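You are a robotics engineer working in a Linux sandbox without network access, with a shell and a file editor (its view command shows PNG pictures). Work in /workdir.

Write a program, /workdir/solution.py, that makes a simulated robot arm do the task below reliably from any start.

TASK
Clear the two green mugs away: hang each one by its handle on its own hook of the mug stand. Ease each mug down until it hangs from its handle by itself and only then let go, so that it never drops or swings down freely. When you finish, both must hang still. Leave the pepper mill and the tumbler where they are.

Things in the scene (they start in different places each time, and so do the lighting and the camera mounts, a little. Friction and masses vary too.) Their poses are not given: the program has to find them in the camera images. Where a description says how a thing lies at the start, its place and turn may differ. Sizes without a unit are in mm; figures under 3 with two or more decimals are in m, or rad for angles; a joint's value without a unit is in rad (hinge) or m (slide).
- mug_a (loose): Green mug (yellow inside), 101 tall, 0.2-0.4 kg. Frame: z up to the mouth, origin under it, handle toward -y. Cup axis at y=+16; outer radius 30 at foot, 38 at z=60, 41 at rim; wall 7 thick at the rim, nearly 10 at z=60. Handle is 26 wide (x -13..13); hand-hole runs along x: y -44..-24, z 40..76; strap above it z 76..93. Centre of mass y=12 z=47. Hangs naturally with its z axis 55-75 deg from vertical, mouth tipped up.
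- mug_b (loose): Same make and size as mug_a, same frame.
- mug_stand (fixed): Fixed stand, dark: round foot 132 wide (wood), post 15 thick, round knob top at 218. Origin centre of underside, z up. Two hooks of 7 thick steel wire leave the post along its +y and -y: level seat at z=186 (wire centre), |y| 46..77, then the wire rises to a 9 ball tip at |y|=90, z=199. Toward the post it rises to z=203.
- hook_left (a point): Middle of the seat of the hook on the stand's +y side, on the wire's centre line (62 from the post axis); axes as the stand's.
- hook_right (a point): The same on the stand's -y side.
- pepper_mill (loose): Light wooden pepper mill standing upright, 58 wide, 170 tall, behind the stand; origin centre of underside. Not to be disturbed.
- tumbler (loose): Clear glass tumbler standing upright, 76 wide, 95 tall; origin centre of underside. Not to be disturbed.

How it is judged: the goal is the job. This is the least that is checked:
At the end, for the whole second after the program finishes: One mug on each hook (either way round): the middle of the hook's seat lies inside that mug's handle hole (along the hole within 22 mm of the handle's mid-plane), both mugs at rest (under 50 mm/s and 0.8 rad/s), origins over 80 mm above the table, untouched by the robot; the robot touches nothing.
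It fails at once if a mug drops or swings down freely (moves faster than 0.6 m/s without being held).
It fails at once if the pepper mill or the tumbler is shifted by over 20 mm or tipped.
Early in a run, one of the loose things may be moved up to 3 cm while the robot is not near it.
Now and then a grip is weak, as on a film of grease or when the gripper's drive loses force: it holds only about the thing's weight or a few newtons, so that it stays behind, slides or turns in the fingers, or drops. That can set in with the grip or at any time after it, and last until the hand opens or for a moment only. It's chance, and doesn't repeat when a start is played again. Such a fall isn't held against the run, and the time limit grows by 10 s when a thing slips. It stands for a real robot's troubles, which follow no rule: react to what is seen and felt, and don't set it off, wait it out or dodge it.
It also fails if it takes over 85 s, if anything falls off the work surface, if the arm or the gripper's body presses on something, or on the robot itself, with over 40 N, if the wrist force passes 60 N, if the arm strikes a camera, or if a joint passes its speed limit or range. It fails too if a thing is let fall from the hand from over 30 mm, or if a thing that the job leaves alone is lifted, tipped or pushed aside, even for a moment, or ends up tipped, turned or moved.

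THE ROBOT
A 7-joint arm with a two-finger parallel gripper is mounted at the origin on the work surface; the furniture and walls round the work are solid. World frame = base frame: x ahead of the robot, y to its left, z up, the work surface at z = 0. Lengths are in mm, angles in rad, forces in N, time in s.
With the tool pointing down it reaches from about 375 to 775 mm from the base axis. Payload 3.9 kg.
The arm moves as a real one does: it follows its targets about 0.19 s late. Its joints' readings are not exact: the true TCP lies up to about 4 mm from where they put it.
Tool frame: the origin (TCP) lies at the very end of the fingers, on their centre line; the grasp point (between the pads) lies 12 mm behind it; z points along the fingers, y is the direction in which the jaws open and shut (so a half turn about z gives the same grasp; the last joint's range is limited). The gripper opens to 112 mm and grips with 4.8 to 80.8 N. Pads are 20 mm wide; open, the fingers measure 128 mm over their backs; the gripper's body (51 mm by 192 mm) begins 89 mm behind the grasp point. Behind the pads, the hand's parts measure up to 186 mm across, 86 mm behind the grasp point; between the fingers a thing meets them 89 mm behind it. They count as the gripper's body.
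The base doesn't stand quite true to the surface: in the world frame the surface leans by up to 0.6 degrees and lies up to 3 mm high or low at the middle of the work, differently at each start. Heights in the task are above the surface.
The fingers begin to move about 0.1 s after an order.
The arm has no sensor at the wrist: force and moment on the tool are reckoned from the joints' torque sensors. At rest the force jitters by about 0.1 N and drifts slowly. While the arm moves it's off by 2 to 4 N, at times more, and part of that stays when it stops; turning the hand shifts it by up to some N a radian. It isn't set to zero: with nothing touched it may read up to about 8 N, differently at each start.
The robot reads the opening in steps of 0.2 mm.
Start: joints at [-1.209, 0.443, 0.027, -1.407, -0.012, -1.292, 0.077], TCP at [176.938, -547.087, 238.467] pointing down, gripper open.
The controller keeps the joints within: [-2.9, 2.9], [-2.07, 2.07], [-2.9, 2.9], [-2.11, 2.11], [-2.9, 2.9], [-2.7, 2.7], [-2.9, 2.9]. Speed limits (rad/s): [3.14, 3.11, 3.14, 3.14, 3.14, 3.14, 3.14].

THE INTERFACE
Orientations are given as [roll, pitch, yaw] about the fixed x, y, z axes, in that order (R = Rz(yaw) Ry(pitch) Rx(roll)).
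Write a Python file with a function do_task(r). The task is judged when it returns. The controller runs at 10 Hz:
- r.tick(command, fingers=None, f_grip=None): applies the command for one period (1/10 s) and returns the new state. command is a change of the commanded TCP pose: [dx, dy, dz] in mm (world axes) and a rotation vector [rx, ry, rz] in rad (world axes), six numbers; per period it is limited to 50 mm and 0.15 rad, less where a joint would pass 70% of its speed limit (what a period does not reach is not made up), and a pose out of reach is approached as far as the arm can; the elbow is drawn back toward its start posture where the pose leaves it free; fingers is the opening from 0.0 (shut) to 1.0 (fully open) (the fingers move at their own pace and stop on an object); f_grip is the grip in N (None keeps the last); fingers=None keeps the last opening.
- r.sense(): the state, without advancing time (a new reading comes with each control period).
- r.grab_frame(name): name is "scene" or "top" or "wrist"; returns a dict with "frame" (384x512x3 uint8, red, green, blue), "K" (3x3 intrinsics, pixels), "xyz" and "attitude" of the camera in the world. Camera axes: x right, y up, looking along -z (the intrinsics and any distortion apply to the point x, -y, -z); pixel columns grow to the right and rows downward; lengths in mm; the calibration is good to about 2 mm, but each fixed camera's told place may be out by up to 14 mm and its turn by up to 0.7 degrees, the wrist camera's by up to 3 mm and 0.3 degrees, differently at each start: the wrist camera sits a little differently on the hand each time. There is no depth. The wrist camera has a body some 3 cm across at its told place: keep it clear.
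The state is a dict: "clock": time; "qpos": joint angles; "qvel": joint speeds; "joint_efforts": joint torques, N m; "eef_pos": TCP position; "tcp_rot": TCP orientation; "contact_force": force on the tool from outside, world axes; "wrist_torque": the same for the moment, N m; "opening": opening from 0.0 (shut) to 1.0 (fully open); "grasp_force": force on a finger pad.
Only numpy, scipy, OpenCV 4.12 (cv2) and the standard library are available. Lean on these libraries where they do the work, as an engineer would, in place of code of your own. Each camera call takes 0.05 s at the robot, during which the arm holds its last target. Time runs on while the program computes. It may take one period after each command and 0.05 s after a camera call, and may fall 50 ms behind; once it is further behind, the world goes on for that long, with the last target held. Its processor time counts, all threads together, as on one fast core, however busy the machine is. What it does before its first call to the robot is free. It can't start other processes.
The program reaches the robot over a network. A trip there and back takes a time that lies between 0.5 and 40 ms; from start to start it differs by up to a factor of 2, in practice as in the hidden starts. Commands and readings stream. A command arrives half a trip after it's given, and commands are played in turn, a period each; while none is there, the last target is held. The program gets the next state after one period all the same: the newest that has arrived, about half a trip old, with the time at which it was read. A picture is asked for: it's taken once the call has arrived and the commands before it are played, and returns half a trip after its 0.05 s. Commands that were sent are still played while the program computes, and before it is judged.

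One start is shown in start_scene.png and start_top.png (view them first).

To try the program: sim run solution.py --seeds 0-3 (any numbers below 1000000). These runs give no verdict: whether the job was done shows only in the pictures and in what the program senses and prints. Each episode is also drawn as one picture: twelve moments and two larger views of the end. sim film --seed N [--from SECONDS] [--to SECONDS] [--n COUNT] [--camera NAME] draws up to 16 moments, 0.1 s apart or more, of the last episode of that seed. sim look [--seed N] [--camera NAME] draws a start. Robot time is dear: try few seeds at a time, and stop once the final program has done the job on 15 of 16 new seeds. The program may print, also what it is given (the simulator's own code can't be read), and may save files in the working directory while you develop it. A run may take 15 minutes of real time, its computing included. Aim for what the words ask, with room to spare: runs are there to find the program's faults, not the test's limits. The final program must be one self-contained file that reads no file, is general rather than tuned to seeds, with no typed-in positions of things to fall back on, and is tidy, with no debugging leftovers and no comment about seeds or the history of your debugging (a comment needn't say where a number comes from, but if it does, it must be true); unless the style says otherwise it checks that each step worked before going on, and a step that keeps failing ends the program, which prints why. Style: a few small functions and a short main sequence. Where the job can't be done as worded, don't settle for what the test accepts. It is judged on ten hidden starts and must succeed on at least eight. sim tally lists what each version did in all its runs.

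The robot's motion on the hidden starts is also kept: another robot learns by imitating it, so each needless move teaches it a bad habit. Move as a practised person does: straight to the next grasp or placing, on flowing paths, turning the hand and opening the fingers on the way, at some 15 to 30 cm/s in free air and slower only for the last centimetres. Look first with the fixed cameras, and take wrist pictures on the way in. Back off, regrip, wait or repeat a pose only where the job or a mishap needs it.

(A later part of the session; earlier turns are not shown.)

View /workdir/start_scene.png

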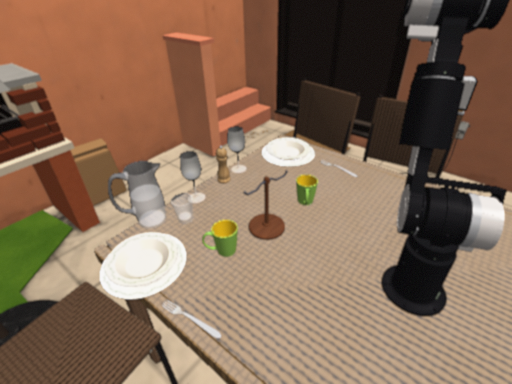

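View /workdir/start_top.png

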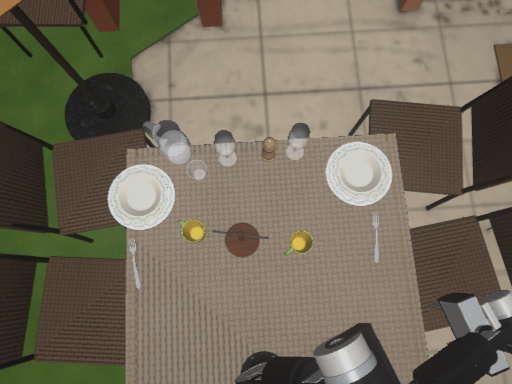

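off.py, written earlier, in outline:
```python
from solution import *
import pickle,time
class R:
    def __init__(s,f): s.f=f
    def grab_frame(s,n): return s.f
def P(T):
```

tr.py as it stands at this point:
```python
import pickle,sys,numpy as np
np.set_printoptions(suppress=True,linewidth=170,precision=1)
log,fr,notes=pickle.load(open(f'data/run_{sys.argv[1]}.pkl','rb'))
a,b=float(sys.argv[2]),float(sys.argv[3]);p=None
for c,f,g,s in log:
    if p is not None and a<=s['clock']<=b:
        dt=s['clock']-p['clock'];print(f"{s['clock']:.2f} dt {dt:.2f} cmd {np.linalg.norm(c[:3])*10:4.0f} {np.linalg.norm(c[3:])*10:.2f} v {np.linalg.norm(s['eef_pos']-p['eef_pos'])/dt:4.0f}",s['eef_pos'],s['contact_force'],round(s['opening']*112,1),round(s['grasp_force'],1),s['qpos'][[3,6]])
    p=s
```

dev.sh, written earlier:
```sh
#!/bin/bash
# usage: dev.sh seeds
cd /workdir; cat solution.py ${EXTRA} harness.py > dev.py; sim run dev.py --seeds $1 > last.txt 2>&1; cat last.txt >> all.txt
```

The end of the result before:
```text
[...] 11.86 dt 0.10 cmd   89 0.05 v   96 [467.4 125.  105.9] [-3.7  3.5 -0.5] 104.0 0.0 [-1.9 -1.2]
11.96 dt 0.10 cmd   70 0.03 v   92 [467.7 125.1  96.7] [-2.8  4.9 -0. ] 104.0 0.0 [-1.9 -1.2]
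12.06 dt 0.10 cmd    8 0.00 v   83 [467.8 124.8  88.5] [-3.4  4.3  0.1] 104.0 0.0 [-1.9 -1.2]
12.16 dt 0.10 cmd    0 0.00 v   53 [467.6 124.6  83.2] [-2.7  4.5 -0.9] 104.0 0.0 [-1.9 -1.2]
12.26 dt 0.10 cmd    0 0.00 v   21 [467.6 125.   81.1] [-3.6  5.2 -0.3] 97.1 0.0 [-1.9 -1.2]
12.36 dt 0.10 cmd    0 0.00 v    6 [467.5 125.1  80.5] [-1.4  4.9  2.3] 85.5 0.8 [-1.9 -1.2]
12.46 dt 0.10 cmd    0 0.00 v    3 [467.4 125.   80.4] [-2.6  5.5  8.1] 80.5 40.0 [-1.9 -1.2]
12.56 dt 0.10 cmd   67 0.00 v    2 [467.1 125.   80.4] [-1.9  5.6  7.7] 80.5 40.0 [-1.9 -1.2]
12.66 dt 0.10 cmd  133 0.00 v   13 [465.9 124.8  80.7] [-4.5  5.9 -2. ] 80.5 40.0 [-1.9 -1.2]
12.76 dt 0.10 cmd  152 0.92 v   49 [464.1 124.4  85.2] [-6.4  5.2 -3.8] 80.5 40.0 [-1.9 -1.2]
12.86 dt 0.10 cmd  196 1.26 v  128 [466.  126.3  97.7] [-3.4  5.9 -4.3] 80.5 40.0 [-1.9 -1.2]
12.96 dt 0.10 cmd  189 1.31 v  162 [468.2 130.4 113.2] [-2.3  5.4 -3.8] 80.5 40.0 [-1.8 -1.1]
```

```bash
cd /workdir; rm -f all_; for s in 10 16 37 41 58 151; do ./dev.sh $s; grep -v "refit_stand\|route.*off \[0. 0. 0.\]" last.txt | cut -c1-200; done
```

```text
seed 10: ran (6.04 s)
  peaks (forces smoothed over 0.04 s; joint_speed as a share of its limit): {'wrist_N': 18.32, 'joint_speed': 0.65}
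  printed:
    Stopped: the way was blocked
    KEY 556867268
    stand [545.0, -101.0, 0.0, 0.0, 0.0, -27.0] mugs [439.3, -196.4, 101.0, 0.0, 0.0, 116.0] [525.2, 127.7, 101.0, 0.0, 0.0, 56.0]
      0.0 > approach
      0.0    choose_grasp 4ms f1 [ 0.87  0.   20.  ]
      3.5 > grip
      3.5    choose_grasp 8ms f2 [ 0.87  0.   20.  ]
      4.2    refit_mug 48ms f3 [441.6, -203.4, 107.8, 0.7, 0.7, 115.4] hand [0.3, -24.5, -54.8, 1.2, 1.1, -38.7] wire [5.8, -80.1, 79.5] com [-45.7, -67.7, -132.5]
seed 10 drawn, picture: /workdir/pics/film_8_10.png
1 run
seed 16: ran (4.11 s)
  peaks (forces smoothed over 0.04 s; joint_speed as a share of its limit): {'wrist_N': 60.2, 'joint_speed': 0.32}
  printed:
    Stopped: the way was blocked
    KEY 919497545
    stand [614.0, -119.0, 0.0, 0.0, 0.0, -12.0] mugs [528.0, -272.6, 101.0, 0.0, 0.0, 128.0] [532.5, 256.6, 101.0, 0.0, 0.0, 100.0]
      0.0 > approach
      0.0    choose_grasp 8ms f1 [-0.44  0.   20.  ]
      2.7 > grip
      2.7    choose_grasp 4ms f2 [-0.44  0.   20.  ]
      3.4    refit_mug 64ms f3 [538.7, -228.6, 112.1, 1.3, 5.5, 142.2] hand [32.0, -9.1, -54.9, 1.6, 5.3, 39.0] wire [-26.5, -94.6, 73.8] com [-59.0, -79.6, -128.0]
seed 16 drawn, picture: /workdir/pics/film_9_16.png
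1 run
seed 37: ran (19.24 s)
  peaks (forces smoothed over 0.04 s; joint_speed as a share of its limit): {'wrist_N': 17.45, 'joint_speed': 0.36}
  printed:
    Stopped: the handle is not on the hook
    KEY 452794463
    stand [581.0, 31.0, 0.0, 0.0, 0.0, 15.0] mugs [377.0, -325.7, 101.0, 0.0, 0.0, 52.0] [459.5, 119.1, 101.0, 0.0, 0.0, 88.0]
      0.0 > approach
      0.0    choose_grasp 4ms f1 [ 0.  0. 30.]
      2.0 > grip
      2.0    choose_grasp 4ms f2 [ 0.  0. 30.]
      2.7    refit_mug 38ms f3 [370.3, -323.5, 107.8, -1.3, 0.4, 54.2] hand [2.3, 2.2, -55.9, -0.8, 0.5, 2.0] wire [369.2, -6.3, 80.4] com [-285.6, -229.0, -132.2]
      3.7 > thread
      5.2    refit_mug 26ms f4 [504.9, -169.8, 228.7, -0.8, 0.3, 20.6] hand [0.8, 1.2, 26.8, -0.6, 0.6, -0.9] wire [130.5, 105.0, -40.7] com [-115.6, -117.1, -11.4]
      5.7    refit_mug 28ms f5 [544.4, -120.4, 238.0, -0.8, 0.6, 14.8] hand [0.8, 1.1, 26.7, -0.9, 1.0, -0.6] wire [66.1, 78.5, -51.0] com [-63.4, -77.5, -1.7]
      6.5 > ease_down
      7.3    refit_mug 30ms f6 [529.6, -43.7, 196.5, 0.3, -18.8, 18.5] hand [1.3, 1.0, 25.1, 0.6, -14.3, 2.7] wire [53.8, -4.1, -30.1] com [-39.7, 2.3, -38.6]
      8.1    refit_mug 36ms f7 [536.8, -43.1, 149.2, -1.0, -61.0, 20.3] hand [-1.1, 0.6, 25.9, 1.2, -44.5, 2.8] wire [57.6, -3.4, -29.4] com [-4.7, 3.2, -58.8]
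      8.6    refit_mug 56ms f8 [542.5, -42.5, 139.6, 1.1, -69.1, 18.2] hand [0.5, 0.6, 26.2, 2.4, -52.2, 1.3] wire [59.9, -1.3, -28.5] com [3.7, 2.6, -61.3]
      9.0    refit_mug 40ms f9 [542.5, -43.4, 139.6, -4.2, -68.9, 23.8] hand [1.5, 0.8, 27.0, -0.2, -52.1, 4.8] wire [59.9, -2.5, -28.6] com [3.4, 1.9, -61.3]
      9.5    refit_mug 37ms f10 [540.5, -43.9, 142.0, -3.3, -66.5, 22.9] hand [2.0, 0.7, 27.6, -0.0, -49.8, 4.5] wire [59.8, -2.5, -28.9] com [0.6, 1.8, -61.2]
      9.5 > let_go
     10.4    refit_mug 32ms f11 [539.9, -43.1, 145.1, -4.1, -65.2, 22.7] hand [10.7, -0.4, 5.7, -1.2, -48.8, 4.5] wire [57.7, -2.9, -29.2] com [-0.1, 1.7, -59.2]
     10.4 > approach
     10.4    choose_grasp 4ms f11 [ 0.    0.52 30.  ]
     11.7 > grip
     11.7    choose_grasp 8ms f12 [ 0.  0. 30.]
     13.7    refit_mug 45ms f13 [440.8, 111.2, 103.4, -0.1, -0.2, -34.3] hand [5.0, 1.7, -30.4, 0.8, -2.7, -8.5] wire [106.6, 48.5, 80.4] com [-103.7, 47.1, -134.0]
     14.7 > thread
     14.8    route 2ms f13 room 38 len 181 off [ 0. 60.  0.]
     15.7    refit_mug 42ms f14 [449.5, 164.3, 206.0, -0.0, 0.1, 3.2] hand [-0.7, 0.7, 26.2, -0.1, -0.1, 3.9] wire [102.3, -78.7, -21.7] com [-80.1, 97.6, -31.0]
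     16.3    refit_mug 40ms f15 [476.6, 149.6, 235.4, -0.0, -0.4, 16.2] hand [-0.7, 0.6, 26.2, -0.2, -0.2, 2.7] wire [62.2, -76.4, -52.0] com [-59.8, 75.2, -2.0]
     17.1 > ease_down
     17.9    refit_mug 46ms f16 [498.7, 72.7, 192.1, 2.6, -1.8, 12.2] hand [-0.6, 0.3, 26.6, 2.6, 1.1, 0.1] wire [62.3, 7.1, -9.9] com [-57.1, -2.0, -46.1]
seed 37 drawn, picture: /workdir/pics/film_10_37.png
1 run
seed 41: ran (20.67 s)
  peaks (forces smoothed over 0.04 s; joint_speed as a share of its limit): {'wrist_N': 7.44, 'joint_speed': 0.3}
  printed:
    Both mugs hang.
    KEY 2772277130
    stand [632.0, -11.0, 0.0, 0.0, 0.0, 15.0] mugs [546.9, -129.5, 101.0, 0.0, 0.0, 124.0] [421.4, 318.5, 101.0, 0.0, 0.0, 100.0]
      0.0 > approach
      0.0    choose_grasp 4ms f1 [ 0.    0.17 30.  ]
      3.0 > grip
      3.0    choose_grasp 8ms f2 [ 0.    0.35 30.  ]
      3.7    refit_mug 45ms f3 [557.8, -128.8, 111.4, 0.1, 0.9, 122.7] hand [5.9, -3.7, -55.3, 0.6, -16.0, -1.2] wire [-8.0, -115.3, 77.8] com [-113.3, -25.3, -131.7]
      4.6 > thread
      4.8    route 4ms f3 room 20 len 382 off [-60.   0.   0.]
      6.5    refit_mug 49ms f4 [582.9, -167.6, 213.7, -0.5, -16.2, 32.6] hand [1.5, 0.3, 26.6, -0.2, -18.4, 3.0] wire [103.8, 40.3, -55.6] com [-80.0, -67.2, -26.1]
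      7.0    refit_mug 37ms f5 [606.5, -164.4, 225.5, -0.3, -18.4, 16.9] hand [1.4, 0.2, 26.6, -0.0, -18.1, 3.0] wire [63.1, 75.2, -56.3] com [-54.1, -77.0, -17.5]
      7.8 > ease_down
      8.6    refit_mug 34ms f6 [599.7, -84.6, 193.2, -0.8, -28.9, 15.0] hand [1.0, 0.1, 26.8, -0.2, -25.1, 3.0] wire [52.9, -1.6, -30.5] com [-31.3, 1.7, -44.3]
      9.3    refit_mug 24ms f7 [609.3, -81.5, 151.4, -0.7, -65.6, 14.9] hand [-0.4, 0.1, 26.5, 1.0, -48.0, 1.6] wire [58.1, -2.0, -29.7] com [-0.1, 2.8, -59.3]
      9.3 > let_go
     10.2    refit_mug 28ms f8 [609.7, -85.2, 152.9, -3.3, -65.2, 20.5] hand [6.1, -2.4, 9.0, 0.7, -47.2, 5.6] wire [57.1, -2.1, -30.3] com [-0.7, 1.7, -58.2]
     10.2 > approach
     10.2    choose_grasp 4ms f8 [ 0.  0. 30.]
     10.2    route 4ms f8 room 16 len 425 off [  0. -60.   0.]
     12.0 > grip
     12.0    choose_grasp 12ms f9 [ 0.  0. 30.]
     12.8    refit_mug 38ms f10 [458.2, 319.0, 108.2, -1.4, 0.8, 101.1] hand [1.2, -1.5, -52.6, -1.4, 1.1, 0.9] wire [-298.4, -116.8, 75.0] com [-96.2, 309.0, -130.4]
     13.8 > thread
     15.3    refit_mug 37ms f11 [516.6, 162.1, 227.5, -0.4, 1.3, 28.3] hand [1.2, 0.3, 27.3, -0.4, 1.3, -0.8] wire [45.8, -152.0, -37.8] com [-77.5, 137.5, -14.1]
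     15.9    refit_mug 51ms f12 [552.1, 106.8, 243.1, -0.1, 1.2, 13.8] hand [1.4, 0.2, 27.5, -0.2, 1.4, -0.7] wire [64.8, -74.1, -50.0] com [-60.3, 74.5, -2.7]
     16.7 > ease_down
     17.5    refit_mug 28ms f13 [570.6, 33.3, 201.0, 0.5, -20.3, 14.5] hand [-0.1, 0.2, 27.8, 0.7, -16.0, -0.9] wire [55.8, 0.2, -30.6] com [-40.3, -0.0, -40.0]
     18.3    refit_mug 44ms f14 [580.4, 34.3, 150.5, 2.9, -65.2, 14.4] hand [-2.4, -0.3, 28.8, 2.9, -47.6, -0.9] wire [59.7, 0.4, -31.0] com [-2.3, 0.9, -60.2]
     18.3 > let_go
     19.4    refit_mug 44ms f15 [580.9, 31.7, 152.2, -5.0, -64.9, 20.7] hand [7.6, -3.6, -6.8, -2.4, -46.7, 3.8] wire [58.5, 1.5, -31.7] com [-2.6, -3.5, -58.7]
seed 41 drawn, picture: /workdir/pics/film_11_41.png
1 run
seed 58: ran (10.33 s)
  peaks (forces smoothed over 0.04 s; joint_speed as a share of its limit): {'wrist_N': 10.83, 'joint_speed': 0.45}
  printed:
    Stopped: the mug is not where it should be
    KEY 3649760171
    stand [563.0, -68.0, 0.0, 0.0, 0.0, -24.0] mugs [550.4, -339.8, 101.0, 0.0, 0.0, 60.0] [494.7, 87.2, 101.0, 0.0, 0.0, 44.0]
      0.0 > approach
      0.0    choose_grasp 4ms f1 [ 0.  0. 30.]
      2.2 > grip
      2.2    choose_grasp 8ms f2 [ 0.  0. 30.]
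      2.9    refit_mug 34ms f3 [547.7, -333.2, 102.5, -0.8, 0.5, 64.8] hand [1.3, 0.3, -59.6, -0.6, 0.8, 1.8] wire [188.9, 102.2, 86.6] com [100.1, -188.3, -137.6]
      3.9 > thread
      5.5    refit_mug 43ms f4 [457.7, -202.1, 224.9, -0.0, 0.4, -9.9] hand [0.3, 1.4, 26.9, 0.0, 0.5, -1.0] wire [62.0, 96.5, -38.4] com [-32.8, -107.7, -15.1]
      6.0    refit_mug 28ms f5 [448.5, -158.8, 237.7, 0.6, 0.0, -24.6] hand [0.3, 1.4, 26.3, 0.4, 0.3, -1.1] wire [60.1, 76.3, -54.0] com [-57.8, -75.1, -1.5]
      6.8 > ease_down
      7.7    refit_mug 65ms f6 [477.8, -86.3, 194.0, 1.2, -19.5, -23.2] hand [-1.6, 1.2, 27.7, 1.3, -17.4, -1.2] wire [57.3, -3.5, -30.1] com [-42.0, 4.0, -40.5]
      8.5    refit_mug 40ms f7 [485.8, -92.4, 147.7, 2.3, -60.3, -21.5] hand [-4.7, 0.9, 28.7, 2.2, -50.6, 0.8] wire [58.9, -3.2, -28.7] com [-5.0, 4.2, -60.2]
      9.0    refit_mug 48ms f8 None
seed 58 drawn, picture: /workdir/pics/film_12_58.png
1 run
seed 151: ran (21.34 s)
  peaks (forces smoothed over 0.04 s; joint_speed as a share of its limit): {'wrist_N': 8.1, 'joint_speed': 0.44}
  printed:
    Both mugs hang.
    KEY 1496881227
    stand [653.0, 88.0, 0.0, 0.0, 0.0, 9.0] mugs [563.8, -173.2, 101.0, 0.0, 0.0, 136.0] [518.0, 142.7, 101.0, 0.0, 0.0, 100.0]
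      0.0 > approach
      0.0    choose_grasp 4ms f1 [ 0.  0. 30.]
      3.1 > grip
      3.1    choose_grasp 0ms f2 [ 0.  0. 30.]
      3.8    refit_mug 47ms f3 [570.3, -177.7, 106.9, -1.1, 0.3, 135.7] hand [0.9, -1.1, -58.3, -0.7, 0.1, -0.4] wire [69.1, -214.3, 75.3] com [-130.4, -179.3, -133.2]
      4.8 > thread
      6.9    refit_mug 43ms f4 [600.4, -89.7, 231.9, -0.4, 0.9, 23.1] hand [-0.5, 2.1, 27.4, -0.3, 1.2, -0.8] wire [108.1, 77.2, -43.8] com [-82.3, -100.3, -8.1]
      7.5    refit_mug 36ms f5 [619.6, -58.8, 240.9, -0.5, 0.8, 9.2] hand [-0.7, 2.0, 27.2, -0.6, 1.0, -0.5] wire [64.1, 76.6, -51.3] com [-61.5, -75.5, -1.2]
      8.3 > ease_down
      9.1    refit_mug 33ms f6 [610.2, 17.3, 200.6, 0.6, -16.1, 9.3] hand [-1.5, 1.9, 27.9, 0.6, -11.3, -1.2] wire [55.7, -0.7, -29.7] com [-43.2, 1.6, -37.4]
      9.9    refit_mug 40ms f7 [617.7, 19.8, 149.6, 5.3, -61.6, 7.3] hand [-4.5, 1.5, 29.7, 4.2, -43.8, -2.6] wire [59.0, -2.5, -29.3] com [-5.0, 5.5, -59.9]
     10.4    refit_mug 44ms f8 [622.1, 17.0, 143.8, 4.2, -67.0, 8.6] hand [-3.7, 1.6, 30.1, 3.5, -48.6, -1.1] wire [59.8, 0.3, -29.1] com [0.7, 2.1, -61.1]
     10.4 > let_go
     11.3    refit_mug 34ms f9 [621.7, 16.0, 146.0, 2.7, -65.8, 9.3] hand [4.7, -1.5, 17.2, 2.0, -48.0, -0.4] wire [58.7, 1.3, -29.2] com [-0.3, 0.4, -60.1]
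     11.3 > approach
     11.3    choose_grasp 4ms f9 [ 0.  0. 30.]
     12.7 > grip
     12.7    choose_grasp 4ms f10 [ 0.    0.52 30.  ]
     13.5    refit_mug 23ms f11 [536.9, 153.8, 105.0, 0.2, -0.0, 101.5] hand [7.6, -2.3, -54.3, 0.7, -21.7, -1.3] wire [-27.2, -109.8, 81.8] com [-112.1, 29.0, -134.4]
     14.5 > thread
     14.7    route 1ms f11 room 15 len 337 off [-60.   0.   0.]
     16.2    refit_mug 45ms f12 [531.9, 207.3, 190.5, -2.0, -23.0, 27.7] hand [3.3, 2.0, 24.9, -2.0, -28.0, 3.5] wire [70.0, -105.3, -37.8] com [-82.9, 83.6, -42.7]
     16.7    refit_mug 32ms f13 [564.1, 211.4, 208.9, -2.0, -28.4, 12.0] hand [3.4, 2.0, 24.8, -2.3, -27.9, 3.5] wire [52.8, -76.8, -57.1] com [-46.2, 75.1, -22.8]
     17.5 > ease_down
     18.3    refit_mug 28ms f14 [592.0, 137.1, 177.1, -3.1, -37.8, 10.7] hand [2.9, 1.9, 24.7, -2.9, -34.0, 4.0] wire [54.1, 2.4, -30.1] com [-25.5, -4.3, -49.2]
     19.0    refit_mug 24ms f15 [602.0, 139.3, 143.0, -6.1, -67.2, 13.6] hand [2.1, 1.7, 24.3, -3.0, -49.8, 4.4] wire [59.7, 1.1, -30.2] com [-0.2, -4.0, -60.5]
     19.0 > let_go
     20.0    refit_mug 24ms f16 [600.8, 135.5, 146.0, -1.3, -65.2, 14.6] hand [10.9, -1.5, -10.3, 2.3, -47.1, 5.0] wire [58.9, 1.0, -31.2] com [-2.8, -2.1, -59.3]
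seed 151 drawn, picture: /workdir/pics/film_13_151.png
1 run
```

```bash
cd /workdir; cat > sh.py <<'EOF'
import sys
from off import *
out=[]
for a in sys.argv[1:]:
    m=a.endswith('m');k,i=a.rstrip('m').split(':');log,fr,notes=pickle.load(open(f'data/run_{k}.pkl','rb'));n,t,f=fr[int(i)]
    o=f['frame'][...,::-1].copy()
    if m:
        v=View(R(f),n);o//=2
        for c,col in dict(mug=(0,255,0),lining=(0,255,255),wire=(255,0,0),wood=(0,0,255)).items(): o[v.masks[c]]=col
    out.append(cv2.putText(o,f'{a} {t:.1f}',(5,375),0,.6,(255,255,255),2))
out+=[out[0]*0]*(-len(out)%3)
cv2.imwrite('t.png',np.vstack([np.hstack(out[i:i+3]) for i in range(0,len(out),3)]))
EOF
python3 sh.py 556867268:2 556867268:3 919497545:2 919497545:2m 919497545:3 452794463:12 452794463:12m 452794463:13 452794463:16 3649760171:7 3649760171:8 3649760171:8m; python3 tr.py 556867268 2.5 6
```

View /workdir/t.png

```text
2.51 dt 0.10 cmd  147 1.34 v  139 [ 316.5 -362.6  246.3] [3.3 2.  1.7] 104.0 0.0 [-1.7 -2.2]
2.61 dt 0.10 cmd  149 1.34 v  143 [ 325.1 -351.2  246.2] [4.6 2.1 2.1] 104.0 0.0 [-1.7 -2.3]
2.71 dt 0.10 cmd  153 1.34 v  146 [ 334.  -339.6  246. ] [4.2 1.3 1.2] 104.0 0.0 [-1.7 -2.4]
2.81 dt 0.10 cmd  155 1.34 v  149 [ 343.  -327.7  245.7] [4.8 3.5 2.4] 104.0 0.0 [-1.8 -2.5]
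2.91 dt 0.10 cmd  158 1.34 v  154 [ 352.3 -315.5  245.4] [4.2 1.6 2.8] 104.0 0.0 [-1.8 -2.6]
3.01 dt 0.10 cmd  160 1.34 v  159 [ 361.9 -302.9  244.9] [3.2 2.6 1.7] 104.0 0.0 [-1.8 -2.7]
3.11 dt 0.10 cmd  163 1.34 v  166 [ 371.7 -289.6  244.3] [2.8 1.5 1.4] 104.0 0.0 [-1.8 -2.8]
3.21 dt 0.10 cmd  156 1.26 v  168 [ 381.9 -276.2  243.2] [5.1 3.5 1.1] 104.0 0.0 [-1.8 -2.8]
3.31 dt 0.10 cmd  135 1.07 v  139 [ 390.9 -265.7  242.3] [3.6 4.3 1.7] 104.0 0.0 [-1.8 -2.9]
3.48 dt 0.17 cmd  111 0.88 v   88 [ 400.9 -254.9  241.3] [4.9 4.8 1.3] 104.0 0.0 [-1.9 -2.9]
3.58 dt 0.10 cmd  210 0.00 v   44 [ 404.2 -252.   241.3] [4.2 3.5 1.7] 104.0 0.0 [-1.9 -2.9]
3.67 dt 0.10 cmd  258 0.00 v  101 [ 409.9 -245.6  235.9] [4.6 2.7 4.6] 104.0 0.0 [-1.9 -2.9]
3.77 dt 0.10 cmd  230 0.00 v  166 [ 415.6 -240.9  221.1] [3.7 3.3 4.3] 104.0 0.0 [-1.9 -2.8]
3.88 dt 0.10 cmd  194 0.00 v  208 [ 420.7 -236.7  201.3] [2.4 3.5 3.1] 104.0 0.0 [-2.  -2.8]
3.98 dt 0.10 cmd  157 0.00 v  218 [ 427.2 -229.8  181.8] [4.8 4.  2.4] 104.0 0.0 [-2.  -2.7]
4.08 dt 0.10 cmd  119 0.00 v  187 [ 430.7 -226.2  163.7] [3.3 4.5 1.1] 104.0 0.0 [-2.  -2.7]
4.23 dt 0.16 cmd   78 0.00 v  136 [ 432.5 -223.7  142.4] [3.8 5.1 2.4] 104.0 0.0 [-2.  -2.6]
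4.33 dt 0.10 cmd   88 0.04 v   80 [ 433.5 -223.   134.4] [4.2 5.1 3.3] 104.0 0.0 [-2.  -2.6]
4.43 dt 0.10 cmd   88 0.02 v   79 [ 434.  -223.2  126.5] [4.  3.4 2.1] 104.0 0.0 [-2.  -2.6]
4.53 dt 0.10 cmd   88 0.02 v   84 [ 434.1 -223.5  118.1] [3.7 3.  1.9] 104.0 0.0 [-2.  -2.6]
4.63 dt 0.10 cmd   72 0.01 v   86 [ 434.3 -223.7  109.5] [2.6 4.3 0.5] 104.0 0.0 [-2.1 -2.6]
4.73 dt 0.10 cmd   18 0.00 v   76 [ 435.2 -223.4  102. ] [ 0.4 12.3 50. ] 104.0 24.8 [-2.1 -2.6]
```

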